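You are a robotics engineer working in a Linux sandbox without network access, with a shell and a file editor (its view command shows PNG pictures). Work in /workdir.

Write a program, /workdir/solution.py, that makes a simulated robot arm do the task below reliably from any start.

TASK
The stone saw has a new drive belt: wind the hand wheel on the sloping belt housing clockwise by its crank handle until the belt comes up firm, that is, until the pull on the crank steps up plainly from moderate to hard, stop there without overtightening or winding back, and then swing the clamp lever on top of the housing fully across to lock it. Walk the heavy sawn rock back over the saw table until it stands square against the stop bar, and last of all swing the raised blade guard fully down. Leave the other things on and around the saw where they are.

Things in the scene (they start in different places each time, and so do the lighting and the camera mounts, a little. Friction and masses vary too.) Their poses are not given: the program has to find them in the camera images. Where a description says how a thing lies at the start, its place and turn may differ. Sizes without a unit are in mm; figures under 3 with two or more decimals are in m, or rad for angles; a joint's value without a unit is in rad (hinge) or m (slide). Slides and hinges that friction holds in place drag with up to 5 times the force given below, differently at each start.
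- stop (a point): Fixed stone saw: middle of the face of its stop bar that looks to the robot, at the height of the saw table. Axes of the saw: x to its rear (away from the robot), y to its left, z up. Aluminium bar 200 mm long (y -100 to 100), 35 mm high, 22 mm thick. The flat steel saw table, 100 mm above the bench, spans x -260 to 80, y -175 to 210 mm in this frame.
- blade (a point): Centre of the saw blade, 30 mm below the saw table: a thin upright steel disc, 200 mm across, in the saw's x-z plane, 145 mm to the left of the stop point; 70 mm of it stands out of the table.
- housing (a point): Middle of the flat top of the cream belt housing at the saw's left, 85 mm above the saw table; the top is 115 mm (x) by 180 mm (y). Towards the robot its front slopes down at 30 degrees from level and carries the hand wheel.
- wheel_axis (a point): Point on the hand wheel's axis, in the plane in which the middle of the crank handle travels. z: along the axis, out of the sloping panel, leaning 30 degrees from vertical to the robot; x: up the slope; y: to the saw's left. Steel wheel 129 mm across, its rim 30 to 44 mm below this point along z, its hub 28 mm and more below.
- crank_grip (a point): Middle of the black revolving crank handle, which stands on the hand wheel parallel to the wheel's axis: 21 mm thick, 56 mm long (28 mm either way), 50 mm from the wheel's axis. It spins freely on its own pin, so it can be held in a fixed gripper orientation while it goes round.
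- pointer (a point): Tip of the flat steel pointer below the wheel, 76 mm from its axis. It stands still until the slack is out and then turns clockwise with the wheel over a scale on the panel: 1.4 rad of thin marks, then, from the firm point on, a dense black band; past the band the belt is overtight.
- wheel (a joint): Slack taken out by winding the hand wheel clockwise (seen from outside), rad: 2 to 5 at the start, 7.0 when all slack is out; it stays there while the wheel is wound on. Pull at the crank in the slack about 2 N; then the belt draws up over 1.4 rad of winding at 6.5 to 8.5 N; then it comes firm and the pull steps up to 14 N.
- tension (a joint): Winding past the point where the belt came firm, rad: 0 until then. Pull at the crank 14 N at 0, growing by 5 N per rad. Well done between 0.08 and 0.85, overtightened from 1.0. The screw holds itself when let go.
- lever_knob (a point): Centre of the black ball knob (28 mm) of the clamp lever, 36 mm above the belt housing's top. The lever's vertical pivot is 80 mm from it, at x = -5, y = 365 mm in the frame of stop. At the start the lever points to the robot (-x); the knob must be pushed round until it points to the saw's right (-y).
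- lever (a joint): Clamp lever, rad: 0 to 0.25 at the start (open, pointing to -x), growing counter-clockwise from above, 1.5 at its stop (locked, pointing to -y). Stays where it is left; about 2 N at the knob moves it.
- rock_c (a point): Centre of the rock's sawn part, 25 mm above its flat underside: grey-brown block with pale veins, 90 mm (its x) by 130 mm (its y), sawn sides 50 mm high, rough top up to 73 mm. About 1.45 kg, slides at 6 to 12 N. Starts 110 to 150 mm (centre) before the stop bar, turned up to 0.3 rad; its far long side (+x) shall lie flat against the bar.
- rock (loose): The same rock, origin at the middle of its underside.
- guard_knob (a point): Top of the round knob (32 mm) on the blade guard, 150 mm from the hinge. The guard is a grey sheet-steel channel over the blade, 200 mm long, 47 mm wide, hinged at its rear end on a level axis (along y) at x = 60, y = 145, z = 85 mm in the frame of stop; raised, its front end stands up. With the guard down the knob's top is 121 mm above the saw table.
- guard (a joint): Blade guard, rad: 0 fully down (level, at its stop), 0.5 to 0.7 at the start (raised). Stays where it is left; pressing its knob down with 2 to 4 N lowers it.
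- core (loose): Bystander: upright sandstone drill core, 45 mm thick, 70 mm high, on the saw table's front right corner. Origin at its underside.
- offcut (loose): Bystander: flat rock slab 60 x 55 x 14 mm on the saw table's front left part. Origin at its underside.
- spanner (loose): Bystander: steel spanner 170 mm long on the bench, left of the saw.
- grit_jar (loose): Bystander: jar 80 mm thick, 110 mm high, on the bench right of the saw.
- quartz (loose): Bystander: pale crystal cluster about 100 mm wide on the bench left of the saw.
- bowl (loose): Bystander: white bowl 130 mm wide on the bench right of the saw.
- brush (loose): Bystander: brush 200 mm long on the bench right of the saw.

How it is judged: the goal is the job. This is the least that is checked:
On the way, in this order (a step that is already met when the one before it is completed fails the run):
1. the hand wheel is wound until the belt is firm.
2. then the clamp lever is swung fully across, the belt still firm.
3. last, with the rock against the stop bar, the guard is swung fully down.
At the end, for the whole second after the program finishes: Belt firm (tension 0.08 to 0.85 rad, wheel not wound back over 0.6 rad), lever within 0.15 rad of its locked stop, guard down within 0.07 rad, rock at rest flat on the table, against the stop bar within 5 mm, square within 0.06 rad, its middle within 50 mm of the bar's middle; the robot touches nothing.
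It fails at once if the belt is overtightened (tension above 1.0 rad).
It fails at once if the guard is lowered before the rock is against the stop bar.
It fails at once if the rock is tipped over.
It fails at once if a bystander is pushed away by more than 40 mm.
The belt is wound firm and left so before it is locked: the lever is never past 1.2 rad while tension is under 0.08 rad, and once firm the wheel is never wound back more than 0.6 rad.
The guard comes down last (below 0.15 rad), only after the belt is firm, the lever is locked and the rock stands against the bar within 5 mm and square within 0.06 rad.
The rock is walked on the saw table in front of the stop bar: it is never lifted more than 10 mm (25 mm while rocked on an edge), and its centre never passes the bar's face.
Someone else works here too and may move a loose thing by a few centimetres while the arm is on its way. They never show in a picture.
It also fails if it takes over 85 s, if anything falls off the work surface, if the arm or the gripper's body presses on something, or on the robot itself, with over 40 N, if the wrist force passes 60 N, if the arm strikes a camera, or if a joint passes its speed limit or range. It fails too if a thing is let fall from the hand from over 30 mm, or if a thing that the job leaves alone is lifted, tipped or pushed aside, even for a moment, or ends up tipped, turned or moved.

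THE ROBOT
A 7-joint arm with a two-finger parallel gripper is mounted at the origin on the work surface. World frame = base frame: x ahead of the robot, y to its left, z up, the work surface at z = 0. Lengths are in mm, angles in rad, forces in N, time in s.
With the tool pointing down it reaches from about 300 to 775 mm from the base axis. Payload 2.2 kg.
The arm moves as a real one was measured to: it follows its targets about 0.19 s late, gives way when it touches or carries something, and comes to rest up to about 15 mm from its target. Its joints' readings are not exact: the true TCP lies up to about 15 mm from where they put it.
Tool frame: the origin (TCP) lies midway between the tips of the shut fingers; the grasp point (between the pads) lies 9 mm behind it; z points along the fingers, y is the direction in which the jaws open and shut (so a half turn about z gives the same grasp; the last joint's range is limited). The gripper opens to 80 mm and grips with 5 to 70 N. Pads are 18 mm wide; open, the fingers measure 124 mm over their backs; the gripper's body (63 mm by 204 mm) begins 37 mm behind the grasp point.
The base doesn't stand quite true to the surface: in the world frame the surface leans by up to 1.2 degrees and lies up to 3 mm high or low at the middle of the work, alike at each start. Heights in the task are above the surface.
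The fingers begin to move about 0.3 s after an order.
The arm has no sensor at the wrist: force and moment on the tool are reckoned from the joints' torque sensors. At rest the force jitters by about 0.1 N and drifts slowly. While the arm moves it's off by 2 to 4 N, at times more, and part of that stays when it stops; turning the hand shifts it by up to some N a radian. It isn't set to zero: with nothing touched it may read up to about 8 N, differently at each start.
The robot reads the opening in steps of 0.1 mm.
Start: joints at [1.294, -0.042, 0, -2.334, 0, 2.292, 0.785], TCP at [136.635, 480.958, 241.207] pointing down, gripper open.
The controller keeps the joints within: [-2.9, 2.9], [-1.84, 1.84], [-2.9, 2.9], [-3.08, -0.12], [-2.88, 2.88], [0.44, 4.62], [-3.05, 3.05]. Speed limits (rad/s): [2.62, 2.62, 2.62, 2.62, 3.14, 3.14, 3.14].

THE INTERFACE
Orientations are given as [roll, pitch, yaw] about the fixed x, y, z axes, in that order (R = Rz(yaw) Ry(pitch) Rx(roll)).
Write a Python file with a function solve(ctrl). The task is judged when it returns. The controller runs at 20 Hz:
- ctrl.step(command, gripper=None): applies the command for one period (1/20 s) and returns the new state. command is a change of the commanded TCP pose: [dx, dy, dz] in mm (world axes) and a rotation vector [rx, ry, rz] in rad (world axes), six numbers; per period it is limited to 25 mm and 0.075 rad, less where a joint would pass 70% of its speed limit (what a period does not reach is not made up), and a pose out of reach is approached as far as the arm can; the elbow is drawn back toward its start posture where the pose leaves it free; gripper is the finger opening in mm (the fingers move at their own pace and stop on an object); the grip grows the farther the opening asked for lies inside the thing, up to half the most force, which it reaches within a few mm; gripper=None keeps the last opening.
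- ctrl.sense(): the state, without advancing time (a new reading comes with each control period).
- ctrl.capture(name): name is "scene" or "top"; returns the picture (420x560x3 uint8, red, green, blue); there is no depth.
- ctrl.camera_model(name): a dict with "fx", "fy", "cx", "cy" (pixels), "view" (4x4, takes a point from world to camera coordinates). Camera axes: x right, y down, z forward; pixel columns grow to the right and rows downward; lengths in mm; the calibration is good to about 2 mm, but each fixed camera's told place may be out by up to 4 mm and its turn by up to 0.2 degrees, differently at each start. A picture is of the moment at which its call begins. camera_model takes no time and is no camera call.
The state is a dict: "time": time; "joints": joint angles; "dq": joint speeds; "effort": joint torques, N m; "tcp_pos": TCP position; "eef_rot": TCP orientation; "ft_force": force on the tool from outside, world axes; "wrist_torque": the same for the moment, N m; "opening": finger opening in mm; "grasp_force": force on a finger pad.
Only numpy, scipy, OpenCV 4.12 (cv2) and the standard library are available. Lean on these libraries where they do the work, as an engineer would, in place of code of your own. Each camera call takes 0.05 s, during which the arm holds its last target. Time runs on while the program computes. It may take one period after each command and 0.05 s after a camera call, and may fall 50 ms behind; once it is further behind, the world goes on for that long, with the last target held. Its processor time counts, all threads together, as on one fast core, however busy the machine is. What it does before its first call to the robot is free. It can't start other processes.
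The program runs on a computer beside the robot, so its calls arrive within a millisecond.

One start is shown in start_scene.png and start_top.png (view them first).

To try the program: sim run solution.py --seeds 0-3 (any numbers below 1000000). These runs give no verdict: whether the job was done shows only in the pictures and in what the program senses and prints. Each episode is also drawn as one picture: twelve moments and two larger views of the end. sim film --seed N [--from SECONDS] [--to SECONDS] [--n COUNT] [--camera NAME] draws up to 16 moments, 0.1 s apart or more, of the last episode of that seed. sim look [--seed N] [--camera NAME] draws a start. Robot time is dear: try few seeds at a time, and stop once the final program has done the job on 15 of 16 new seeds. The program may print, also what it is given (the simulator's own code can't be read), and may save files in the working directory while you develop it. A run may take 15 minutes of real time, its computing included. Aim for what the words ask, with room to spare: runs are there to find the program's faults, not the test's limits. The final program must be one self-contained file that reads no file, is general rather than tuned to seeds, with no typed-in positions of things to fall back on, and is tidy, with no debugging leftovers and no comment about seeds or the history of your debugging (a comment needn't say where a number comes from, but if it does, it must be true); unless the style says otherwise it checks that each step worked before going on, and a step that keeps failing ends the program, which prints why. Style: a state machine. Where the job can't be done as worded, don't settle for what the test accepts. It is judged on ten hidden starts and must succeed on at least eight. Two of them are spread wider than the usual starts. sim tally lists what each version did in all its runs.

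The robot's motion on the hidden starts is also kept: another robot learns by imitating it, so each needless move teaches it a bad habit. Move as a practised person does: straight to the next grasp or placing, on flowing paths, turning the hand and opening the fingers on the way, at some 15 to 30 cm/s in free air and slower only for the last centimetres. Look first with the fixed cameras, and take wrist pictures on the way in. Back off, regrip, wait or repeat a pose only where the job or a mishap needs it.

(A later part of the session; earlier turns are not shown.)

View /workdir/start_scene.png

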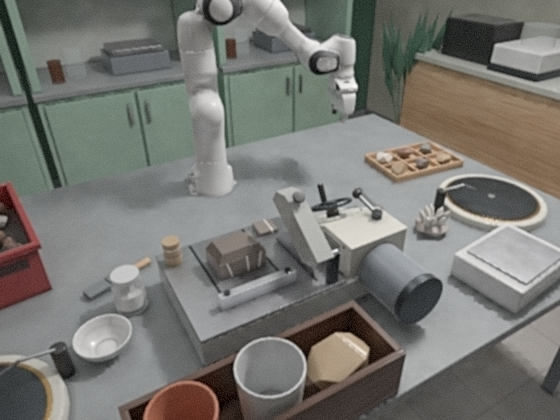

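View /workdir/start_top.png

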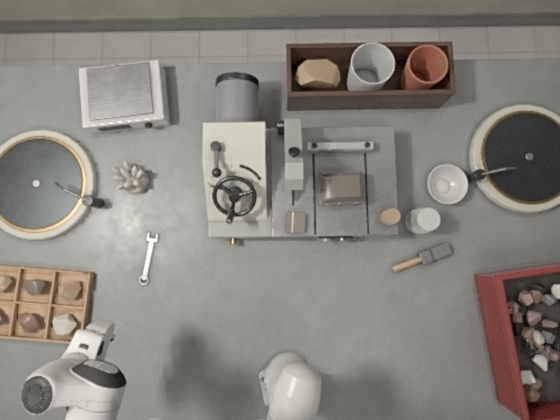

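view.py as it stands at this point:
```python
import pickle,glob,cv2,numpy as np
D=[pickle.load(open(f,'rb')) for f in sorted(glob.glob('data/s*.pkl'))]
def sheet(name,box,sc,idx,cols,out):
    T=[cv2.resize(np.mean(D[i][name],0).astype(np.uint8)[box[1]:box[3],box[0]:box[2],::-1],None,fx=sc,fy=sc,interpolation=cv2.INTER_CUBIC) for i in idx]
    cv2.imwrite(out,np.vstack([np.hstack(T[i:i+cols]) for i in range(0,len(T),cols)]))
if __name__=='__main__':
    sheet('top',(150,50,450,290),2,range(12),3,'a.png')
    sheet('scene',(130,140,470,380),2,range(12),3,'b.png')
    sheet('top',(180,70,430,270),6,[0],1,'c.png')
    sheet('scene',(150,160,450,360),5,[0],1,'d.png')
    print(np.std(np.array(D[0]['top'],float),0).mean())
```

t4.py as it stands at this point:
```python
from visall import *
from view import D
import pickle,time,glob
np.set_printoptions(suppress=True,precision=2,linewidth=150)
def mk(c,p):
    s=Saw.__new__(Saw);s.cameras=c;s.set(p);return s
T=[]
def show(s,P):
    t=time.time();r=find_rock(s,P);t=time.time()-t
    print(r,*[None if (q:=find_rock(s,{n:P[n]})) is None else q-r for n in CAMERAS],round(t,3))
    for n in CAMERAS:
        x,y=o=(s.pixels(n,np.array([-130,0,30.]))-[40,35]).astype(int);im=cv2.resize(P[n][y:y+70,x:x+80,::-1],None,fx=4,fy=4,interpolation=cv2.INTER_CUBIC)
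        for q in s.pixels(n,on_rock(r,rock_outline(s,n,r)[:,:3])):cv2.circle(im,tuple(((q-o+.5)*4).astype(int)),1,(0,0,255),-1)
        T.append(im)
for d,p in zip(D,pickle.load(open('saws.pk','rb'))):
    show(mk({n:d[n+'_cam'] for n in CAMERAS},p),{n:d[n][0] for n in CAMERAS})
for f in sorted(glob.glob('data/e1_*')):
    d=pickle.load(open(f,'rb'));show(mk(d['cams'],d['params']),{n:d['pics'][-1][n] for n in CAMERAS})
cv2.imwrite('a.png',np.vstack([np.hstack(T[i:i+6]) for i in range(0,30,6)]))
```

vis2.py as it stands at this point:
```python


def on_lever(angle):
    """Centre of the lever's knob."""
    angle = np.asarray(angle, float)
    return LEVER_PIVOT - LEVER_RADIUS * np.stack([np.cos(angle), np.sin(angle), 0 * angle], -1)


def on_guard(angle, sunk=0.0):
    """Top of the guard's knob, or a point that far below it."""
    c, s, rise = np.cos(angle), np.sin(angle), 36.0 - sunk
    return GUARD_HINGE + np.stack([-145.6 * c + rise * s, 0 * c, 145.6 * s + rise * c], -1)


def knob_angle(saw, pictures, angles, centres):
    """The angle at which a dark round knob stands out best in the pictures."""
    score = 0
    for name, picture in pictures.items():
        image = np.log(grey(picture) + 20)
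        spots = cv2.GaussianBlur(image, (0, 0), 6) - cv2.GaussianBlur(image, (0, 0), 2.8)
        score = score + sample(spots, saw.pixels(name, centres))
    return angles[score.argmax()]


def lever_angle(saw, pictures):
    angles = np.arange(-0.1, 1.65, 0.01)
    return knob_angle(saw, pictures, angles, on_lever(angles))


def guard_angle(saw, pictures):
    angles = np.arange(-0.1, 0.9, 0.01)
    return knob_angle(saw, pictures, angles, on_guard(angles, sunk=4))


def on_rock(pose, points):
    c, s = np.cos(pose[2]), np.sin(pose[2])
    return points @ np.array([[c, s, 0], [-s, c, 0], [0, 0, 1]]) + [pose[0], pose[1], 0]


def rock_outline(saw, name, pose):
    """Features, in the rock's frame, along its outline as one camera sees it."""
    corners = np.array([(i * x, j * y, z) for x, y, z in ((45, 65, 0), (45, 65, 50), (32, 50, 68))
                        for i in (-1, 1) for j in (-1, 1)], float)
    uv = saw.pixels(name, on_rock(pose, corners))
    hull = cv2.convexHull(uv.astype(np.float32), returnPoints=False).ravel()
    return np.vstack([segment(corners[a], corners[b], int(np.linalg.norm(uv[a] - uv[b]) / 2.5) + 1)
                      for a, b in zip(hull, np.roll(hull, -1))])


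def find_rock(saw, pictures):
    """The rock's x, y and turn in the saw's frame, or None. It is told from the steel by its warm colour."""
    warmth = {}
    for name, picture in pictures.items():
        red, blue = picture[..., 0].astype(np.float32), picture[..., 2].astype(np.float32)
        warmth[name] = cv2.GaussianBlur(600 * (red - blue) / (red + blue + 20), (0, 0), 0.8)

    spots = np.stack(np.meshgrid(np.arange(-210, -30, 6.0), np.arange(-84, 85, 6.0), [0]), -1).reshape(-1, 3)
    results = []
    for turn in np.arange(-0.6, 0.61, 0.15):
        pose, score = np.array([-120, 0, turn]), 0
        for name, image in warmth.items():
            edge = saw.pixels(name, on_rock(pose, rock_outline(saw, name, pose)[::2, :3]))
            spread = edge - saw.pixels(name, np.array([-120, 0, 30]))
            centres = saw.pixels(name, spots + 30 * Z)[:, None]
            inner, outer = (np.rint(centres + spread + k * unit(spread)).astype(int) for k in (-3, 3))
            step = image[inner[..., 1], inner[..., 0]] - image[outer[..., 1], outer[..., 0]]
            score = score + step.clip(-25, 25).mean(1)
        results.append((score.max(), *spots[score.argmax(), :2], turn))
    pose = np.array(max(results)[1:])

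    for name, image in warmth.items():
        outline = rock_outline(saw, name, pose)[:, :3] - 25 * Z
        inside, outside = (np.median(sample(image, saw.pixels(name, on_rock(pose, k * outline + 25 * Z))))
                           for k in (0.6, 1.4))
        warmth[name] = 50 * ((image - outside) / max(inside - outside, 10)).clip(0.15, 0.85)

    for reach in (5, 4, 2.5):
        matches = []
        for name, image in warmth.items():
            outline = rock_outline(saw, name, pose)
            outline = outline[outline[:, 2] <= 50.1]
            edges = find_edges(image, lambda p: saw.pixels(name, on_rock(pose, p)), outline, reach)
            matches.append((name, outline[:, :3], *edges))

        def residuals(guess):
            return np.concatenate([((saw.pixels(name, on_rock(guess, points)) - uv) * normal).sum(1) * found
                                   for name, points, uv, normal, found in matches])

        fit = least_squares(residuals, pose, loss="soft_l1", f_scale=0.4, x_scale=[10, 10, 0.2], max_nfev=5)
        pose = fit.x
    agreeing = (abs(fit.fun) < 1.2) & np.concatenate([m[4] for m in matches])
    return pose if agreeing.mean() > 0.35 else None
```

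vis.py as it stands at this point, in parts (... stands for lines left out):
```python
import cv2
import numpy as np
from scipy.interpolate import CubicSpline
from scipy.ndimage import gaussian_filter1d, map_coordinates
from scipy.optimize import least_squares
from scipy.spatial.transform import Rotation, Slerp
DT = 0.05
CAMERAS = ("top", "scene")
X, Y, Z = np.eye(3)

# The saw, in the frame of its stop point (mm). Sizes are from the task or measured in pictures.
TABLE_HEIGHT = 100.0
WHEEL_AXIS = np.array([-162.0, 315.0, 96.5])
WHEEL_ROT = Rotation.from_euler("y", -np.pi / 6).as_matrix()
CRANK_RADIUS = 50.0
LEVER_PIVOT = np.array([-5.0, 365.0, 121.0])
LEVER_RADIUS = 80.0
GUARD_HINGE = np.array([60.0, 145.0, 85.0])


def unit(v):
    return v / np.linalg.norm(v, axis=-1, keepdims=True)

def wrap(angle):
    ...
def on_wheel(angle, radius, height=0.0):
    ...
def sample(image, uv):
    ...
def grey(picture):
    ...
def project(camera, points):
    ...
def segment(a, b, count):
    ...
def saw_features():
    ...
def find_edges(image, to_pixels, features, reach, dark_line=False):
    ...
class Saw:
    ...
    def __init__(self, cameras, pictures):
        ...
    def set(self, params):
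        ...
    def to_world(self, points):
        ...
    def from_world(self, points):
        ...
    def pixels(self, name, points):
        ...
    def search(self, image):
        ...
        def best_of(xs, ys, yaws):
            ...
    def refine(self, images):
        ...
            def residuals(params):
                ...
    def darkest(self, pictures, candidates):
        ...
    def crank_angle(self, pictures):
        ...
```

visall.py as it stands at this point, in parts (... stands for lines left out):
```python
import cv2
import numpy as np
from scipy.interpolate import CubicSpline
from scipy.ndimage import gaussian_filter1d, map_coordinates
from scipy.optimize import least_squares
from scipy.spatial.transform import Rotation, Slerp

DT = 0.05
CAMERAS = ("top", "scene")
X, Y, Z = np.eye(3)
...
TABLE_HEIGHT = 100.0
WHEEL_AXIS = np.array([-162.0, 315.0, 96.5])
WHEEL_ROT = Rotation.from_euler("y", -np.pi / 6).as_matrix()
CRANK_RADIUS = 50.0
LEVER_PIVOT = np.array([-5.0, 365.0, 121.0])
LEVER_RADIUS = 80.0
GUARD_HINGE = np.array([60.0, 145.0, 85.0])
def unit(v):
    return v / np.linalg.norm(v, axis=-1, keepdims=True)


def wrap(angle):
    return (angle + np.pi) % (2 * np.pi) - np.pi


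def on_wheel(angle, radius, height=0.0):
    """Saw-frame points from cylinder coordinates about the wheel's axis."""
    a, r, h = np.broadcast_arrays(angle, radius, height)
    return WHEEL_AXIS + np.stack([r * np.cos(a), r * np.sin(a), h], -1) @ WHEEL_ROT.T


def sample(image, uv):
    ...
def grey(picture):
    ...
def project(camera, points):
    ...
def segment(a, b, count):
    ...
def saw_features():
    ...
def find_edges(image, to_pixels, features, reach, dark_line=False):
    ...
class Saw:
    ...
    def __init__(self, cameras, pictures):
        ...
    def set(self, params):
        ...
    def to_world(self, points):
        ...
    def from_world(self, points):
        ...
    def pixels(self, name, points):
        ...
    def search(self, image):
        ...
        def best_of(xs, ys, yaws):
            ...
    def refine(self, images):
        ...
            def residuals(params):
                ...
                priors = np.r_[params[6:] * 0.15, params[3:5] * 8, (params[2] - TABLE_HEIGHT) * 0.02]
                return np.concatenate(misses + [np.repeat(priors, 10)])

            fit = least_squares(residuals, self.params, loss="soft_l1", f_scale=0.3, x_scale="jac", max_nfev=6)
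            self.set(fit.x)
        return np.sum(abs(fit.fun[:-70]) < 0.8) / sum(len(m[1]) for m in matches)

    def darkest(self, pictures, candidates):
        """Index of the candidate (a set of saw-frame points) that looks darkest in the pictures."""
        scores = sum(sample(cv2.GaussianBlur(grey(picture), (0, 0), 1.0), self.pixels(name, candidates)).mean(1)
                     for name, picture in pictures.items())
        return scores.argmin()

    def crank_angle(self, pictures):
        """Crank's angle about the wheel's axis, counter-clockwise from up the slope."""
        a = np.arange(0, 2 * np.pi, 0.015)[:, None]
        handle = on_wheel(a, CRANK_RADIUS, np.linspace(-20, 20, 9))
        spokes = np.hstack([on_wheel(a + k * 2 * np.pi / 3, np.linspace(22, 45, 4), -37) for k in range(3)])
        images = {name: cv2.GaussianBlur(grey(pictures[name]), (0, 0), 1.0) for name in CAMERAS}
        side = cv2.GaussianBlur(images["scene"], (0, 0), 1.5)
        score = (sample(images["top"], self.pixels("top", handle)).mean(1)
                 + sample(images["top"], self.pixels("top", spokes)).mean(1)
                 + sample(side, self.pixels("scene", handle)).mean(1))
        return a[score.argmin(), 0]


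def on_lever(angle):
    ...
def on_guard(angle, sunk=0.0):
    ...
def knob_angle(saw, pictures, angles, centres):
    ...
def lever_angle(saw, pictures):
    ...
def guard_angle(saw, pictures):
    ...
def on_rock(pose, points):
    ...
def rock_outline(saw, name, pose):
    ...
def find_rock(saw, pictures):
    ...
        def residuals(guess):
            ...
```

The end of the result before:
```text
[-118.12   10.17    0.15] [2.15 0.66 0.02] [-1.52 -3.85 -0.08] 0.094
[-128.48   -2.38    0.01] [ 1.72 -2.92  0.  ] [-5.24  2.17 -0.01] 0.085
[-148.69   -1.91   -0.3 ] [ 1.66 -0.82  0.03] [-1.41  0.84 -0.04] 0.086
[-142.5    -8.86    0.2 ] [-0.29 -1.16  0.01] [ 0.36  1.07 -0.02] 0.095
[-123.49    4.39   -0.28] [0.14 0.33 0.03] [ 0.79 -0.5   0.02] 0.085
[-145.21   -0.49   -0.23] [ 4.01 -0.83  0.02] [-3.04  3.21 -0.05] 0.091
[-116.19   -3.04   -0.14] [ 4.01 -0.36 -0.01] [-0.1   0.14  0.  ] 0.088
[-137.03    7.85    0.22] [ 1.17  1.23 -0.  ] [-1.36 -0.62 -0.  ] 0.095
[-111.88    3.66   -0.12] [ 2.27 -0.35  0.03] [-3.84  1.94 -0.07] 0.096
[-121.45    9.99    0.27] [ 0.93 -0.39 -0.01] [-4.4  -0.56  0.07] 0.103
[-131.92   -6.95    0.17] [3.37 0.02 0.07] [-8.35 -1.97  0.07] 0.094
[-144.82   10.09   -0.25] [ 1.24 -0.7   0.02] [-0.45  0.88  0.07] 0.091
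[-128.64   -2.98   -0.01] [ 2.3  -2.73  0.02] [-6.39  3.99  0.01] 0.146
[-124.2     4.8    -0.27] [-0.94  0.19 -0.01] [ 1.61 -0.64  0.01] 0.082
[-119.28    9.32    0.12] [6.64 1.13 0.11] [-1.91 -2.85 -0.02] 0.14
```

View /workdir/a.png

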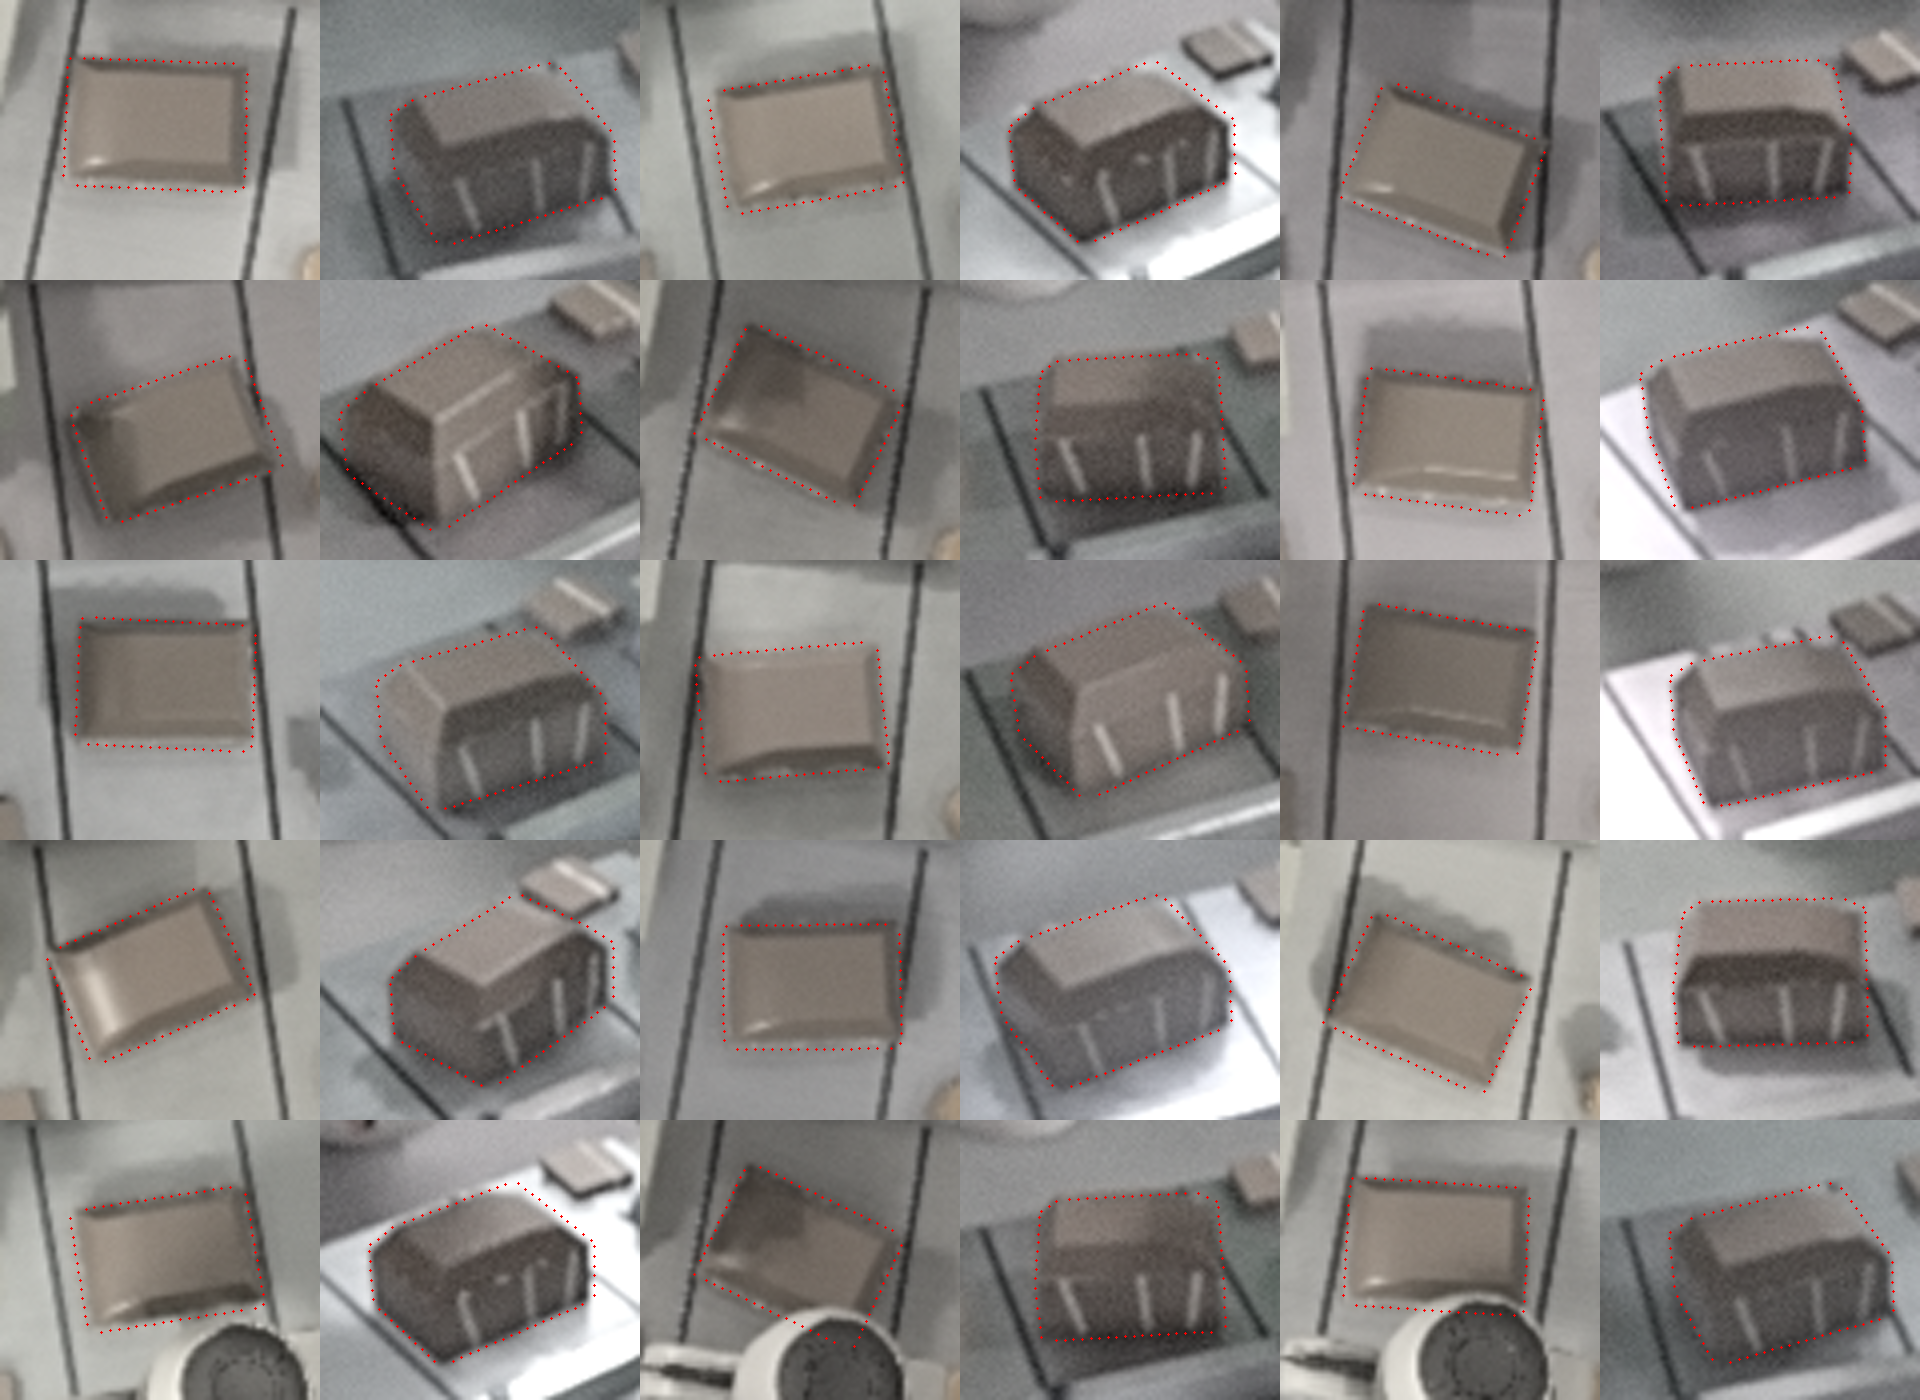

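```bash
cd /workdir; cat > t5.py <<'E'
from visall import *
from view import D
import pickle
def mk(c,p):
    s=Saw.__new__(Saw);s.cameras=c;s.set(p);return s
T=[]
for d,p in zip(D,pickle.load(open('saws.pk','rb'))):
    s=mk({n:d[n+'_cam'] for n in CAMERAS},p);r=find_rock(s,{n:d[n][0] for n in CAMERAS})
    y,x=np.meshgrid(np.arange(90,-90,-.4),np.arange(70,-70,-.4));u=s.pixels('top',on_rock(r,np.stack([x,y,0*x+50],-1))).astype(np.float32)
    im=cv2.remap(np.mean(d['top'],0).astype(np.uint8)[...,::-1].copy(),u[...,0],u[...,1],cv2.INTER_CUBIC)
    im[[62,287],::6]=(0,0,255);im[::6,[62,387]]=(0,0,255);T.append(im)
cv2.imwrite('a.png',np.vstack([np.hstack(T[i:i+4]) for i in range(0,12,4)]))
E
python3 t5.py
```

View /workdir/a.png

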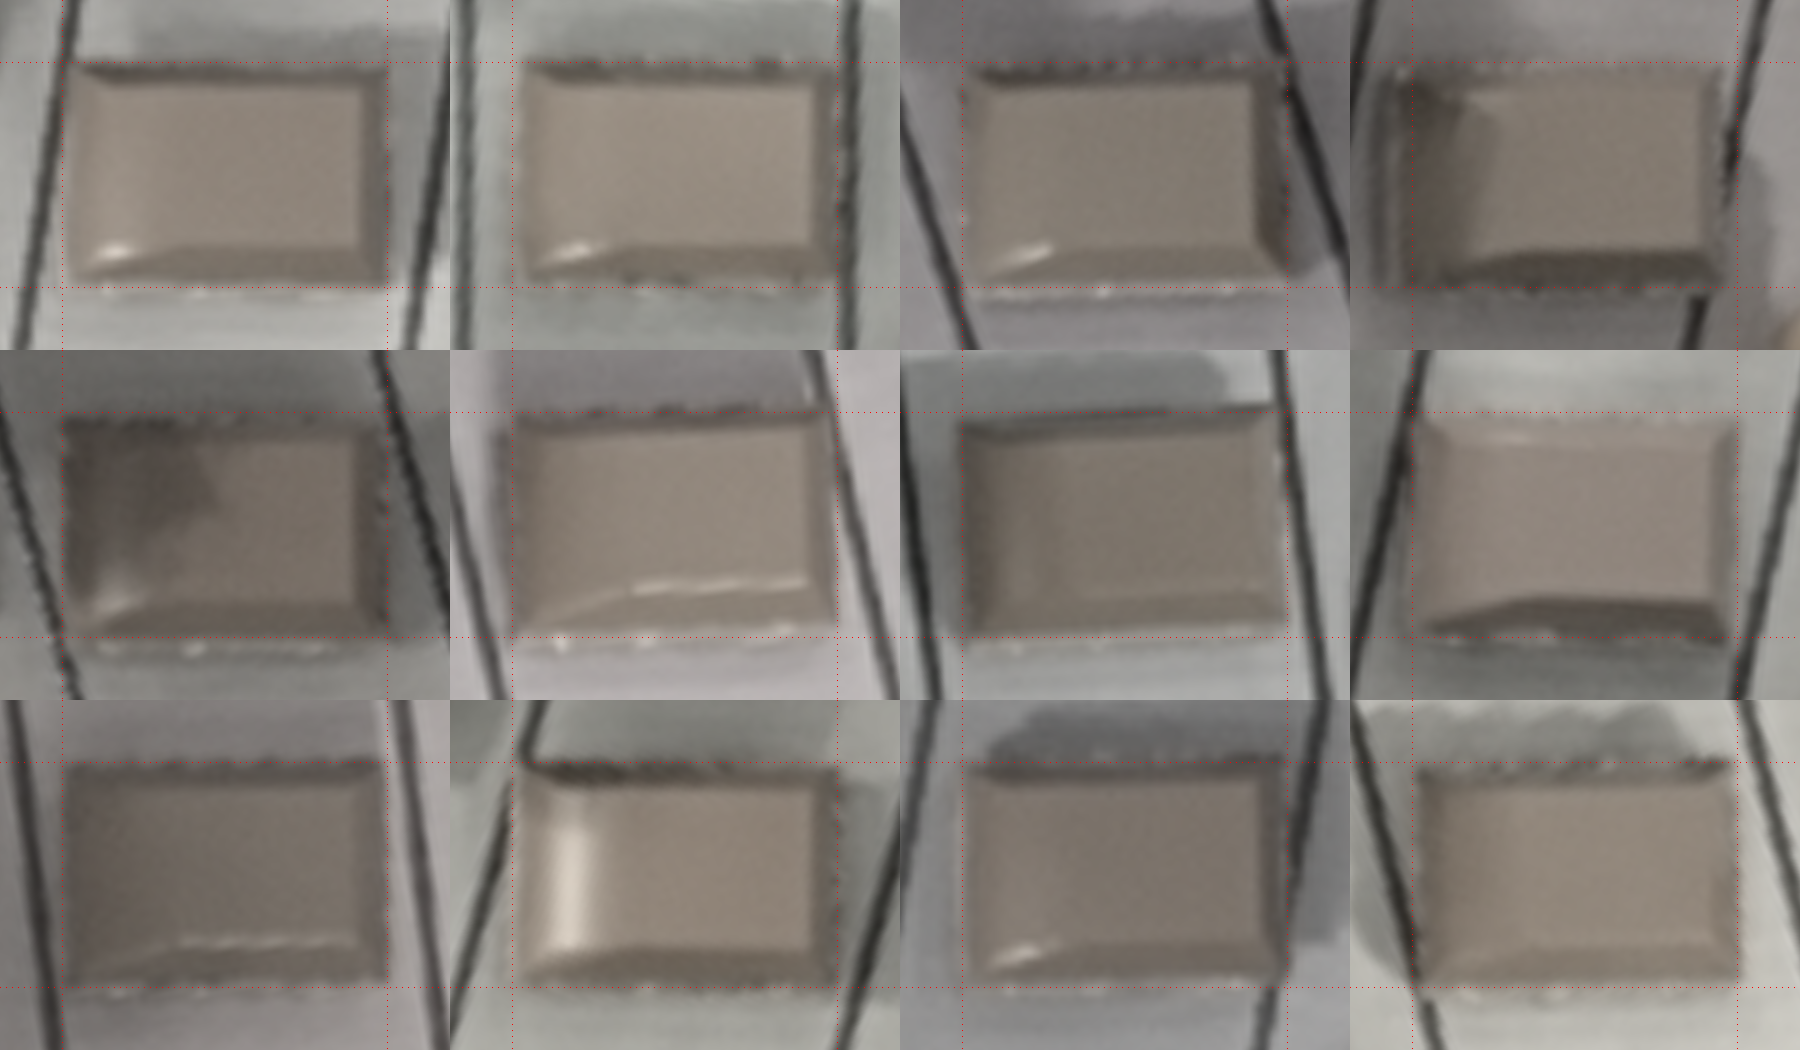

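```bash
cd /workdir; python3 - <<'E'
s=open('vis2.py').read()
s=s.replace('''    corners = np.array([(i * x, j * y, z) for x, y, z in ((45, 65, 0), (45, 65, 50), (32, 50, 68))
                        for i in (-1, 1) for j in (-1, 1)], float)
''','''    levels = [(45, 65, 50)] if name == "top" else [(45, 65, 0), (45, 65, 50), (32, 50, 68)]
    corners = np.array([(i * x, j * y, z) for x, y, z in levels for i in (-1, 1) for j in (-1, 1)], float)
''')
s=s.replace('''            return np.concatenate([((saw.pixels(name, on_rock(guess, points)) - uv) * normal).sum(1) * found
                                   for name, points, uv, normal, found in matches])

        fit = least_squares(residuals, pose, loss="soft_l1", f_scale=0.4, x_scale=[10, 10, 0.2], max_nfev=5)
        pose = fit.x
''','''            return np.concatenate([(((saw.pixels(name, on_rock(guess, points)) - uv) * normal).sum(1) + swell) * found
                                   for (name, points, uv, normal, found), swell in zip(matches, guess[3:])])

        fit = least_squares(residuals, np.r_[pose, np.zeros(len(matches))], loss="soft_l1", f_scale=0.4,
                            x_scale=[10, 10, 0.2] + [1] * len(matches), max_nfev=5)
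        pose = fit.x[:3]
''')
s+='''

def pointer_tension(saw, picture):
    """Tension as the pointer shows it near the black band, or None if it is not to be seen there."""
    tensions = np.arange(-0.4, 1.25, 0.01)
    points = on_wheel(BAND_START - tensions[:, None], np.linspace(60, 72, 7), -64)
    profiles = sample(np.log(grey(picture) + 20), saw.pixels("top", points))
    profiles = gaussian_filter1d(profiles, 1.5, axis=0)
    depth = np.median(np.minimum(profiles[:-18], profiles[18:]) - profiles[9:-9], axis=1)
    return tensions[9 + depth.argmax()] if depth.max() > 0.08 else None


def pad_offset(saw, picture, background, expected):
    """How far a black finger pad lies from where it is expected, across the scene camera's view, or None."""
    uv = saw.pixels("scene", expected)
    now, before = (np.log(cv2.getRectSubPix(grey(p), (41, 41), tuple(map(float, uv))) + 20)
                   for p in (picture, background))
    spot = cv2.GaussianBlur(now, (0, 0), 4) - cv2.GaussianBlur(now, (0, 0), 1.5)
    new = cv2.GaussianBlur(before - now, (0, 0), 1.5)
    score = cv2.resize((spot * (new > 0.15))[13:28, 13:28], None, fx=5, fy=5, interpolation=cv2.INTER_CUBIC)
    _, contrast, _, peak = cv2.minMaxLoc(score)
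    shift = (np.array(peak) - 37) / 5
    if contrast < 0.12 or np.linalg.norm(shift) > 6.5:
        return None
    return np.linalg.pinv((saw.pixels("scene", expected + np.eye(3)) - uv).T) @ shift
'''
open('vis2.py','w').write(s)
s=open('vis.py').read()
s=s.replace("CRANK_RADIUS = 50.0\n","CRANK_RADIUS = 50.0\nBAND_START = -0.19\n")
open('vis.py','w').write(s)
E
cat vis.py vis2.py > visall.py; OMP_NUM_THREADS=1 python3 t4.py
cat > t6.py <<'E'
from visall import *
import pickle,glob
np.set_printoptions(suppress=True,precision=1,linewidth=150)
def mk(c,p):
    s=Saw.__new__(Saw);s.cameras=c;s.set(p);return s
for f in sorted(glob.glob('data/e2_*')):
    d=pickle.load(open(f,'rb'));s=mk(d['cams'],d['params']);P=d['pics'];print(f,d['cc'])
    for p in P[1:3]:
        R=Rotation.from_euler('xyz',p['st']['eef_rot']).as_matrix();t=p['st']['tcp_pos'];w=p['st']['opening']/2
        print(pad_offset(s,p['scene'],P[0]['scene'],s.from_world(t+R@[0,-w,-9]))@WHEEL_ROT)
    for p in P[4:]:
        q=(s.from_world(p['st']['tcp_pos'])-WHEEL_AXIS)@WHEEL_ROT;t=pointer_tension(s,p['top']);print(np.arctan2(q[1]-d['cc'][1],q[0]-d['cc'][0]).round(2),t and round(t,2),end=' | ')
    print()
E
python3 t6.py
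```

```text
[-118.02    9.2     0.13] [-0.31  0.79  0.01] [ 4.09 -1.35 -0.03] 0.122
[-128.4    -3.45    0.  ] [ 0.29  0.98 -0.  ] [-0.2 -0.9 -0. ] 0.11
[-148.3    -1.63   -0.29] [-0.19 -0.03  0.01] [ 1.36  0.11 -0.03] 0.105
[-144.84   -3.35    0.21] [0.08 1.19 0.01] [ 7.17 -7.34 -0.04] 0.111
[-125.23    4.5    -0.27] [-0.05  0.55  0.01] [ 6.08 -1.62 -0.01] 0.129
[-143.27    1.34   -0.21] [-0.09  0.08  0.01] [-0.95  0.66 -0.02] 0.099
[-115.88   -2.1    -0.09] [-0.01  1.4   0.01] [ 0.98 -1.35 -0.02] 0.162
[-138.      8.61    0.2 ] [-0.14  1.27 -0.01] [ 0.2  -1.29  0.02] 0.165
[-110.9     4.39   -0.12] [-0.63 -0.94  0.01] [-1.01  0.59 -0.02] 0.149
[-121.54    8.68    0.26] [ 0.01  0.88 -0.  ] [ 0.41 -1.81  0.05] 0.152
[-131.48   -6.51    0.2 ] [0.3  0.67 0.  ] [-1.92 -2.16  0.02] 0.156
[-144.97    9.77   -0.22] [-0.7  -0.34  0.  ] [ 2.54  0.48 -0.01] 0.167
[-127.93   -4.17    0.01] [ 0.24  1.11 -0.01] [-1.89  1.3  -0.  ] 0.152
[-124.7     4.51   -0.26] [-0.25  0.55  0.01] [ 6.73 -2.39 -0.07] 0.142
[-117.8     9.      0.14] [0.31 0.75 0.02] [ 0.78 -1.34 -0.04] 0.093
data/e2_598.pk [9.2 1.9]
[-5.5 -7.  -2. ]
[-3.8 -4.9 -2.2]
1.9 None | 1.9 None | 1.87 None | 1.32 None | 0.43 None | -0.3 None | -0.9 None | -1.49 None | -2.17 -0.02 | -2.43 0.23 | -2.78 0.56 | -2.82 0.58 | 0.66 0.58 | 
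data/e2_601.pk [4.3 2.9]
[-3.  -6.5 -3.8]
[-1.9 -4.3 -1. ]
2.4 None | 2.4 None | 2.38 None | 1.76 None | 0.95 None | 0.22 None | -0.44 -0.01 | -1.01 0.34 | -1.62 None | -2.22 0.0 | -2.47 0.25 | -2.96 0.76 | -3.13 0.79 | 0.63 0.79 | 
data/e2_632.pk [3.7 2.2]
[-2.3 -6.2 -7.1]
[-1.7 -4.7 -4.2]
-2.53 None | -2.53 None | -2.57 None | -3.07 None | 2.52 -0.25 | 1.82 -0.05 | 1.14 -0.02 | 0.37 -0.01 | -0.3 0.0 | -0.98 None | -1.62 -0.02 | -2.23 0.06 | -2.49 0.27 | -2.98 0.78 | -3.13 0.8 | 0.62 0.79 | 
data/e2_687.pk [ 8.3 -2. ]
[-5.2 -7.8  1.7]
[-3.4 -4.9  3.9]
-3.11 None | -3.11 None | 3.04 None | 2.41 None | 1.78 None | 1.03 None | 0.26 None | -0.42 None | -0.94 None | -1.53 None | -2.18 0.0 | -2.48 0.27 | -2.76 0.55 | 2.98 0.58 | 0.8 0.58 |
```

```bash
cd /workdir; cat > head.py <<'E'
"""Winds the saw's belt firm, locks the clamp lever, pushes the rock to the stop bar, lowers the guard.

The saw is located with the two fixed cameras, and all motion is planned in the saw's frame.
Lengths are in mm, angles in rad, forces in N.
"""
E
cat > ctl.py <<'E'


def hand(turn, lean):
    """Downward hand, turned about its own axis (0: jaws along y), fingers leaning to the saw's rear."""
    return Rotation.from_euler("xzy", [np.pi, turn, -lean])


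class Abort(Exception):
    """The job cannot safely go on."""


class Arm:
    """Moves the soft, lagging arm in the saw's frame."""

    LAG = 0.19
    ACCELERATION = 800.0
    TURN_RATE = 1.3
    FORCE_LIMIT = 34.0

    def __init__(self, ctrl, saw):
        self.ctrl, self.saw = ctrl, saw
        self.base = Rotation.from_matrix(saw.rot)
        self.state = ctrl.sense()
        self.error = np.zeros(3)    # true TCP minus the joints' reading of it
        self.applied = np.zeros(3)  # the part of that error blended into the commands so far
        self.trim = np.zeros(3)     # makes up for joint friction in free air
        self.load = np.zeros(3)     # how far the command is sprung ahead of the hand in contact
        self.target = self.tip
        self.rot = self.base.inv() * Rotation.from_euler("xyz", self.state["eef_rot"])
        self.command = self.target
        self.history = deque([self.target] * 5, maxlen=5)
        self.readings = deque([self.state["ft_force"]], maxlen=4)
        self.zero_force()

    @property
    def tip(self):
        return self.saw.from_world(self.state["tcp_pos"]) + self.error

    @property
    def force(self):
        return (self.state["ft_force"] - self.bias) @ self.saw.rot

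    @property
    def velocity(self):
        return (self.history[-1] - self.history[-2]) / DT

    def zero_force(self):
        self.bias = np.mean(self.readings, axis=0)

    def step(self, target, rot=None, opening=None):
        rot = self.rot if rot is None else rot
        self.applied += (self.error - self.applied).clip(-1.5, 1.5)
        move = target + self.trim + self.load - self.applied - self.command
        move *= min(1.0, 22 / max(np.linalg.norm(move), 1e-9))
        turn = (rot * self.rot.inv()).as_rotvec()
        self.state = self.ctrl.step(np.r_[self.saw.rot @ move, self.saw.rot @ turn], opening)
        self.command, self.target, self.rot = self.command + move, target, rot
        self.history.append(target)
        self.readings.append(self.state["ft_force"])

    def free_step(self, target, rot=None, opening=None):
        """A step out of contact: any load fades, and when going slowly the tracking error is trimmed out."""
        self.load *= 0.55
        self.step(target, rot, opening)
        if np.linalg.norm(self.velocity) < 140 and np.linalg.norm(self.load) < 0.5:
            self.trim = (self.trim + 0.12 * (self.history[0] - self.tip).clip(-6, 6)).clip(-12, 12)
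        else:
            self.trim *= 0.93
        if np.linalg.norm(self.force) > self.FORCE_LIMIT + 10:
            raise Abort("the hand ran into something")

    def wait(self, seconds, opening=None):
        for _ in range(round(seconds / DT)):
            self.load *= 0.55
            self.step(self.target, opening=opening)

    def glide(self, waypoints, rot, end_speed=0.0, turn_between=(0.0, 1.0)):
        """Flows through (point, speed limit on the way there) pairs; yields the distance left after each step."""
        points = np.array([self.target] + [point for point, _ in waypoints])
        knots = np.r_[0, np.cumsum(np.linalg.norm(np.diff(points, axis=0), axis=1) + 1e-3)]
        curve = PchipInterpolator(knots, points)
        u = np.linspace(0, knots[-1], 150)
        lengths = np.linalg.norm(np.diff(curve(u), axis=0), axis=1) + 1e-6
        travel = np.r_[0, np.cumsum(lengths)]
        share = np.interp(travel / travel[-1], turn_between, (0, 1))
        share = share * share * (3 - 2 * share)
        turning = (rot * self.rot.inv()).magnitude() * np.gradient(share, travel)
        bend = gaussian_filter1d(np.linalg.norm(np.gradient(unit(curve(u, 1) + 1e-9), travel, axis=0), axis=1), 2)
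        limits = np.array([limit for _, limit in waypoints], float)[np.searchsorted(knots[1:-1], u)]
        speed = np.minimum.reduce([limits, self.TURN_RATE / (turning + 1e-9),
                                   np.sqrt(1.5 * self.ACCELERATION / (bend + 1e-9))])
        speed[0], speed[-1] = min(speed[0], np.linalg.norm(self.velocity)), end_speed
        for i, length in enumerate(lengths):
            speed[i + 1] = min(speed[i + 1], np.sqrt(speed[i] ** 2 + 2 * self.ACCELERATION * length))
        for i, length in reversed(list(enumerate(lengths))):
            speed[i] = min(speed[i], np.sqrt(speed[i + 1] ** 2 + 2 * self.ACCELERATION * length))
        times = np.r_[0, np.cumsum(2 * lengths / (speed[1:] + speed[:-1]))]
        slerp = Slerp([0, 1], Rotation.concatenate([self.rot, rot]))
        for t in np.linspace(0, times[-1], int(np.ceil(times[-1] / DT)) + 1)[1:]:
            self.free_step(curve(np.interp(t, times, u)), slerp(np.interp(t, times, share)))
            yield travel[-1] - np.interp(t, times, travel)

    def move(self, *args, **kwargs):
        for _ in self.glide(*args, **kwargs):
            pass

    def drive(self, path, speed):
        """Works a load along path(s) at speed(s); yields the distance s made and the force against the hand.

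        The command is sprung ahead of the hand along the path's tangent, so that the pull has the right
        direction however far the arm gives way, and it yields to side forces.
        """
        def tangent(at):
            return unit(path(at + 0.5) - path(at - 0.5))

        s = wanted = 0.0
        rate = pace = np.linalg.norm(self.velocity)
        pull, relief = 0.0, np.zeros(3)
        while True:
            pace += np.clip(speed(s) - pace, -25, 25)
            wanted = min(wanted + pace * DT, s + 90)
            ahead = min(s + max(rate, 0) * self.LAG, wanted)
            self.load = (wanted - ahead) * tangent(ahead) + relief
            self.step(path(ahead))
            made = (self.tip - path(s)) @ tangent(s)
            s, rate = s + made, rate + 0.4 * (made / DT - rate)
            along = self.force @ tangent(s)
            side = self.force - along * tangent(s)
            relief = 0.98 * relief + 0.15 * (side - side.clip(-3, 3))
            pull += 0.5 * (-along - pull)
            if np.linalg.norm(self.force) > self.FORCE_LIMIT:
                return
            yield s, pull

    def unload(self):
        """Makes the hand's present place the target; the load then fades over the next steps."""
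        self.load = self.load + self.target - self.tip
        self.target = self.tip
        self.history.extend([self.target] * 5)

    def push_home(self, path, length, speed):
        """Pushes along a path until the load stalls at its stop, expected at length; returns whether it did."""
        self.zero_force()
        mark, running, still, home = -np.inf, 0.0, 0, False
        for s, pull in self.drive(path, lambda at: np.clip(40 + 2.5 * (length - 10 - at), 40, speed)):
            still += 1
            if s > mark + 2:
                mark, running, still = s, pull, 0
            home = abs(s - length) < 14 and still >= 4 and pull > min(running + 5, 24)
            if home or s > length + 14 or still > 25:
                break
        self.unload()
        return home


class Job:
    """The state machine: each state does one step, checks it, and returns the state to go on with."""

    TRIES = 3
    TIME_LIMIT = 80.0
    GRIP_HEIGHT = 2.0    # fingertips above the middle of the crank handle
    GOOD_TENSION = 0.45
    PUSH_HEIGHT = 35.0   # on the rock's sawn side, with the gripper's body above the drill core
    LEAN = 0.18

    def __init__(self, ctrl):
        self.ctrl = ctrl
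        self.failures = Counter()
        self.firm = None  # distance left to wind to the firm point, once it is known

    def run(self):
        state = self.find_saw
        while state is not None:
            if self.ctrl.sense()["time"] > self.TIME_LIMIT:
                raise Abort("out of time")
            state = state()

    def retry(self, state, reason):
        self.failures[state.__name__] += 1
        if self.failures[state.__name__] >= self.TRIES:
            raise Abort(reason)
        print(f"{reason}; trying again")
        return state

    def look(self, names=CAMERAS):
        return {name: self.ctrl.capture(name) for name in names}

    def find_saw(self):
        self.first = self.look()
        self.saw = Saw({name: self.ctrl.camera_model(name) for name in CAMERAS}, self.first)
        self.rock = find_rock(self.saw, self.first) if self.saw.quality > 0.6 else None
        if self.rock is None:
            return self.retry(self.find_saw, "the saw and its rock were not found in the pictures")
        self.crank = self.saw.crank_angle(self.first)
        self.lever = lever_angle(self.saw, self.first)
        self.guard = guard_angle(self.saw, self.first)
        self.arm = Arm(self.ctrl, self.saw)
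        return self.grasp_crank

    def grasp_crank(self):
        """The jaws point nearly at the scene camera: it sees the far pad, and the errors that would spoil the grip."""
        arm, saw = self.arm, self.saw
        eye = saw.from_world(np.linalg.inv(saw.cameras["scene"]["view"])[:3, 3])
        sight = (eye - WHEEL_AXIS) @ WHEEL_ROT
        rot = hand(np.arctan2(sight[1], sight[0]) + 0.42 + np.pi / 2, np.pi / 6)
        grip, near, above = on_wheel(self.crank, CRANK_RADIUS, self.GRIP_HEIGHT + np.array([0, 42, 78]))
        above = above + 30 * unit(arm.target - above)
        arm.step(arm.target, opening=66)
        seen = False
        for left in arm.glide([(above, 280), (near, 160), (grip, 90)], rot, turn_between=(0, 0.7)):
            if not seen and 55 < left < 100:
                seen = self.sight_pad()
        for _ in range(8):
            arm.free_step(grip, opening=0)
        arm.zero_force()
        for _ in range(20):
            arm.wait(DT)
            if arm.state["grasp_force"] > 20 or arm.state["opening"] < 15:
                break
        if 17 < arm.state["opening"] < 25:
            return self.wind
        return self.regrasp("the crank handle was missed")

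    def sight_pad(self):
        """Corrects the hand's place from where the scene camera sees a finger pad."""
        arm, state = self.arm, self.ctrl.sense()
        pad = state["tcp_pos"] + Rotation.from_euler("xyz", state["eef_rot"]).apply([0, -state["opening"] / 2, -9])
        offset = pad_offset(self.saw, self.ctrl.capture("scene"), self.first["scene"], self.saw.from_world(pad))
        if offset is not None:
            arm.error = offset
        return offset is not None

    def regrasp(self, reason):
        self.arm.wait(0.6, opening=66)
        clear = self.arm.target + 70 * WHEEL_ROT[:, 2]
        self.arm.move([(clear, 200), (on_wheel(2.2, 160, 110), 250)], self.arm.rot)
        self.arm.wait(0.2)
        self.crank = self.saw.crank_angle(self.look())
        return self.retry(self.grasp_crank, reason)

    def read_pointer(self):
        """Tension by the pointer; None while the hand is on the side of the wheel where it hides the scale."""
        if np.cos(self.crank) > -0.2:
            return None
        return pointer_tension(self.saw, self.ctrl.capture("top"))

    def wind(self):
        """Winds until the pull steps up to hard and a little further; the pointer confirms it."""
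        arm = self.arm
        place = (arm.tip - WHEEL_AXIS) @ WHEEL_ROT
        start, firm, done = np.arctan2(place[1], place[0]), None, False
        spread, pulls = np.diag([36.0, 9.0]), []
        circle = arm.drive(lambda s: on_wheel(start - s / CRANK_RADIUS, CRANK_RADIUS, place[2]),
                           lambda s: 100 if firm is None else 45)
        for s, pull in circle:
            turned = s / CRANK_RADIUS
            self.crank = start - turned
            spread = self.centre_on_wheel(spread)
            pulls.append((turned, pull))
            earlier = [p for t, p in pulls if 0.2 < turned - t < 0.9]
            if firm is None and (pull > 14 or (earlier and pull > max(11.5, np.median(earlier) + 4))):
                shown = self.read_pointer()
                firm = turned if shown is None else turned - shown
            if firm is not None and turned > firm + self.GOOD_TENSION - 0.1:
                done = True
                break
            if turned > 7.5 or len(pulls) > 240 or arm.state["opening"] < 15:
                break
        arm.unload()
        arm.wait(0.15)
        if arm.state["opening"] < 15:
            return self.regrasp("the crank handle slipped out")
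        if not done:
            raise Abort("the wheel jammed or the belt never came firm")
        shown = self.read_pointer()
        if shown is None and np.mean([p for _, p in pulls[-5:]]) < 13 or shown is not None and shown < 0.2:
            return self.retry(self.wind, "the belt is not firm")
        print("belt firm" if shown is None else f"belt firm, pointer at {shown:.2f} rad")
        arm.wait(0.4, opening=48)
        return self.lock_lever

    def centre_on_wheel(self, spread):
        """Kalman update of the hand's error from the fact that the held crank runs on a circle."""
        place = ((self.arm.tip - WHEEL_AXIS) @ WHEEL_ROT)[:2]
        outward = unit(place)
        gain = spread @ outward / (outward @ spread @ outward + 30)
        self.arm.error = self.arm.error + WHEEL_ROT[:, :2] @ gain * (CRANK_RADIUS - np.linalg.norm(place))
        return spread - np.outer(gain, outward @ spread)

    def lock_lever(self):
        """Pushes the knob round with the shut fingers, which run one knob and half a finger behind it."""
        arm = self.arm
        behind = 0.30
        start = self.lever - behind - 0.27
        begin = on_lever(start) - 9 * Z
        lift = arm.target + 45 * arm.rot.apply(-Z)
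        over = begin + 42 * Z + 18 * unit(on_lever(start - 0.1) - on_lever(start))
        for _ in arm.glide([(lift, 200), (over, 280), (begin, 130)], hand(0.8, self.LEAN), 50, (0.15, 0.9)):
            if arm.target[2] > lift[2] - 25:
                arm.order = 0
        length = (1.5 - behind - start) * LEVER_RADIUS
        home = arm.push_home(lambda s: on_lever(start + s / LEVER_RADIUS) - 9 * Z, length, 110)
        arm.move([(arm.target + [-14, 0, 18], 150), (arm.target + [-50, -5, 65], 250)], arm.rot, end_speed=200)
        self.lever = lever_angle(self.saw, self.look(["scene"]))
        if self.lever < (1.3 if home else 1.42):
            return self.retry(self.lock_lever, "the lever is not at its stop")
        print(f"lever locked, seen at {self.lever:.2f} rad")
        return self.push_rock

    def push_line(self):
        """Where the open fingers start and end: astride the rock's middle, the gripper's body clear of the guard."""
        x, y, turn = self.rock
        y = y - 15 * np.sin(turn) - np.clip(0.5 * y, -8, 8)
        start = np.array([x - 45 / np.cos(turn) - 45 * abs(np.tan(turn)) - 26, y, self.PUSH_HEIGHT])
        end = np.array([-99.0, 0, self.PUSH_HEIGHT])
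        shift = 0.35 * max(end[0] - start[0], 0)
        end[1] = y + np.clip(np.clip(y, -20, 5) - y, -shift, shift)
        return start, end

    def push_rock(self):
        """Pushes with both open fingers, which squares the rock on the way."""
        arm, rot = self.arm, hand(0, self.LEAN)
        arm.order = 56
        start, _ = self.push_line()
        above = start + [-15, 15, 75]
        route = [(np.array([-205.0, 205, 172]), 300)] if arm.target[1] > 200 else []
        arm.move(route + [(above, 280)], rot, end_speed=120)
        rock = find_rock(self.saw, self.look())
        if rock is None:
            arm.move([(above + [-60, 0, 60], 200)], rot)
            return self.retry(self.push_rock, "the rock is not to be seen")
        self.rock = rock
        start, end = self.push_line()
        arm.move([(start + [-8, 0, 22], 170), (start, 100)], rot, end_speed=50)
        home = arm.push_home(lambda s: start + s * unit(end - start), np.linalg.norm(end - start), 90)
        rock = find_rock(self.saw, self.look(["top"]))
        self.rock = self.rock if rock is None else rock
        if not (self.rock_at_bar(3.5) or home and rock is None):
            arm.move([(arm.target + [-25, 0, 10], 150), (arm.target + [-60, 0, 75], 200)], rot)
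            return self.retry(self.push_rock, "the rock does not stand square against the bar")
        print(f"rock at the bar, seen at {np.round(self.rock, 2)}")
        return self.lower_guard

    def rock_at_bar(self, tolerance):
        x, y, turn = self.rock
        return x > -45 - tolerance and abs(y) < 48 and abs(turn) < 0.014 * tolerance

    def lower_guard(self):
        """Rises beside the guard, crosses over it, and takes its knob down along the knob's arc."""
        arm, rot, radius = self.arm, hand(0, 0), 150.0
        arm.order = 0
        start = self.guard + 0.16

        def arc(s):
            return on_guard(start - s / radius) + 3 * X

        route = []
        if arm.target[1] < 100:
            y, top = min(arm.target[1], 0), arc(0)[2]
            route = [(np.array([-118, y, 75]), 200), (np.array([-75, y + 4, top - 35]), 300),
                     (arc(0) + [-5, -60, 16], 300)]
        arm.move(route + [(arc(0), 160)], rot, end_speed=40, turn_between=(0.2, 0.9))
        home = arm.push_home(arc, start * radius, 100)
        arm.move([(arm.target + [0, 0, 60], 200)], rot)
        arm.wait(0.2)
        self.guard = guard_angle(self.saw, self.look())
        if self.guard > (0.12 if home else 0.05):
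            return self.retry(self.lower_guard, "the guard is not fully down")
        print(f"guard down, seen at {self.guard:.2f} rad")
        return None


def solve(ctrl):
    try:
        Job(ctrl).run()
    except Abort as reason:
        print(f"stopped: {reason}")
E
python3 - <<'E'
s=open('ctl.py').read()
# the finger opening is an attribute sent with every step
s=s.replace("def step(self, target, rot=None, opening=None)","def step(self, target, rot=None)").replace("@ turn], opening)","@ turn], self.opening)")
s=s.replace("def free_step(self, target, rot=None, opening=None)","def free_step(self, target, rot=None)").replace("self.step(target, rot, opening)","self.step(target, rot)")
s=s.replace("def wait(self, seconds, opening=None)","def wait(self, seconds)").replace("self.step(self.target, opening=opening)","self.step(self.target)")
s=s.replace("arm.order","arm.opening").replace("arm.step(arm.target, opening=66)","arm.opening = 66")
s=s.replace("        for _ in range(8):\n            arm.free_step(grip, opening=0)","        arm.opening = 0\n        for _ in range(8):\n            arm.free_step(grip)")
s=s.replace("        self.arm.wait(0.6, opening=66)","        self.arm.opening = 66\n        self.arm.wait(0.6)").replace("        arm.wait(0.4, opening=48)","        arm.opening = 48\n        arm.wait(0.4)")
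s=s.replace("        self.target = self.tip\n        self.rot =","        self.opening = None         # finger opening ordered with each step\n        self.target = self.tip\n        self.rot =")
s=s.replace("        self.firm = None  # distance left to wind to the firm point, once it is known\n","")
v=open('visall.py').read().replace("import cv2\n","from collections import Counter, deque\n\nimport cv2\n",1).replace("CubicSpline","PchipInterpolator")
a=v.index("    def darkest");b=v.index("    def crank_angle");v=v[:a]+v[b:]
a=v.index("def wrap");b=v.index("def on_wheel");v=v[:a]+v[b:]
open('solution.py','w').write(open('head.py').read()+v+s)
E
cat > tail.py <<'E'


class _P:
    def __init__(s,c): s.c=c;s.log=[];s.pics=[];s.job=None
    def sense(s): return s.c.sense()
    def camera_model(s,n): return s.c.camera_model(n)
    def capture(s,n):
        st=s.c.sense();p=s.c.capture(n);s.pics.append((n,st,p));return p
    def step(s,cmd,g=None):
        import sys
        st=s.c.step(cmd,g);a=s.job.arm;f=sys._getframe(1);N=[]
        while f:N.append(f.f_code.co_name);f=f.f_back
        s.log.append(dict(st,cmd=cmd,ph=N[N.index('run')-1],mode='drive' if 'drive' in N else 'free',target=sys._getframe(1).f_locals['target'],error=a.error.copy(),trim=a.trim.copy(),load=a.load.copy(),bias=a.bias,rot=sys._getframe(1).f_locals['rot'].as_matrix()));return st
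def solve(ctrl):
    import pickle
    p=_P(ctrl);j=p.job=Job(p)
    try: j.run()
    except Abort as r: print('stopped:',r)
    finally:
        k='%d_%d'%(j.saw.origin[0],-j.saw.origin[1]);print('log',k,'yaw',j.saw.params[5].round(2),'q',round(j.saw.quality,2),'err',j.arm.error.round(1))
        pickle.dump(dict(log=p.log,pics=p.pics,params=j.saw.params,cams=j.saw.cameras),open('logs/%s.pk'%k,'wb'))
E
mkdir -p logs; cat solution.py tail.py > dev.py; sim run dev.py --seeds 0-1
cat > show.py <<'E'
from solution import *
import pickle,sys
np.set_printoptions(suppress=True,precision=1,linewidth=200,formatter={'float':lambda x:'%6.1f'%x})
def load(k):
    d=pickle.load(open(k if k.endswith('.pk') else 'logs/%s.pk'%k,'rb'));s=Saw.__new__(Saw);s.cameras=d['cams'];s.set(d['params']);return d,s
if __name__=='__main__':
  d,s=load(sys.argv[1]);t0,t1,n=map(float,sys.argv[2:5])
  for l in [l for l in d['log'] if t0<l['time']<t1][::int(n)]:
    tip=s.from_world(l['tcp_pos'])+l['error'];e=Rotation.from_matrix(s.rot.T@Rotation.from_euler('xyz',l['eef_rot']).as_matrix()@l['rot'].T).as_rotvec()*100
    print('%5.2f %-8s %s'%(l['time'],l['ph'][:8],l['mode'][0]),tip,'e',tip-l['target'],'F',(l['ft_force']-l['bias'])@s.rot,'L',l['load'],'tr',l['trim'],'r',e,'%.0f'%l['opening'])
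E
```

```text
seed 0: ran (22.72 s, 0.22 s of it while the program computed)
  peaks (forces smoothed over 0.04 s; joint_speed as a share of its limit): {'wrist_N': 26.18, 'joint_speed': 0.45}
  printed:
    belt firm, pointer at 0.47 rad
    lever locked, seen at 1.55 rad
    rock at the bar, seen at [-4.442e+01  1.660e+00 -2.000e-02]
    guard down, seen at -0.05 rad
    log 632_141 yaw -0.19 q 0.94 err [-1.4 -7.6 -5.8]
seed 1: ran (27.21 s, 0.16 s of it while the program computed)
  peaks (forces smoothed over 0.04 s; joint_speed as a share of its limit): {'wrist_N': 25.12, 'joint_speed': 0.46}
  printed:
    belt firm, pointer at 0.47 rad
    lever locked, seen at 1.51 rad
    rock at the bar, seen at [-4.408e+01 -3.170e+00 -1.000e-02]
    the guard is not fully down; trying again
    the guard is not fully down; trying again
    stopped: the guard is not fully down
    log 598_73 yaw 0.14 q 0.92 err [-10.   -8.3  -6.4]
seed 0 drawn, picture: /workdir/pics/film_21_0.png
seed 1 drawn, picture: /workdir/pics/film_21_1.png
2 run
```

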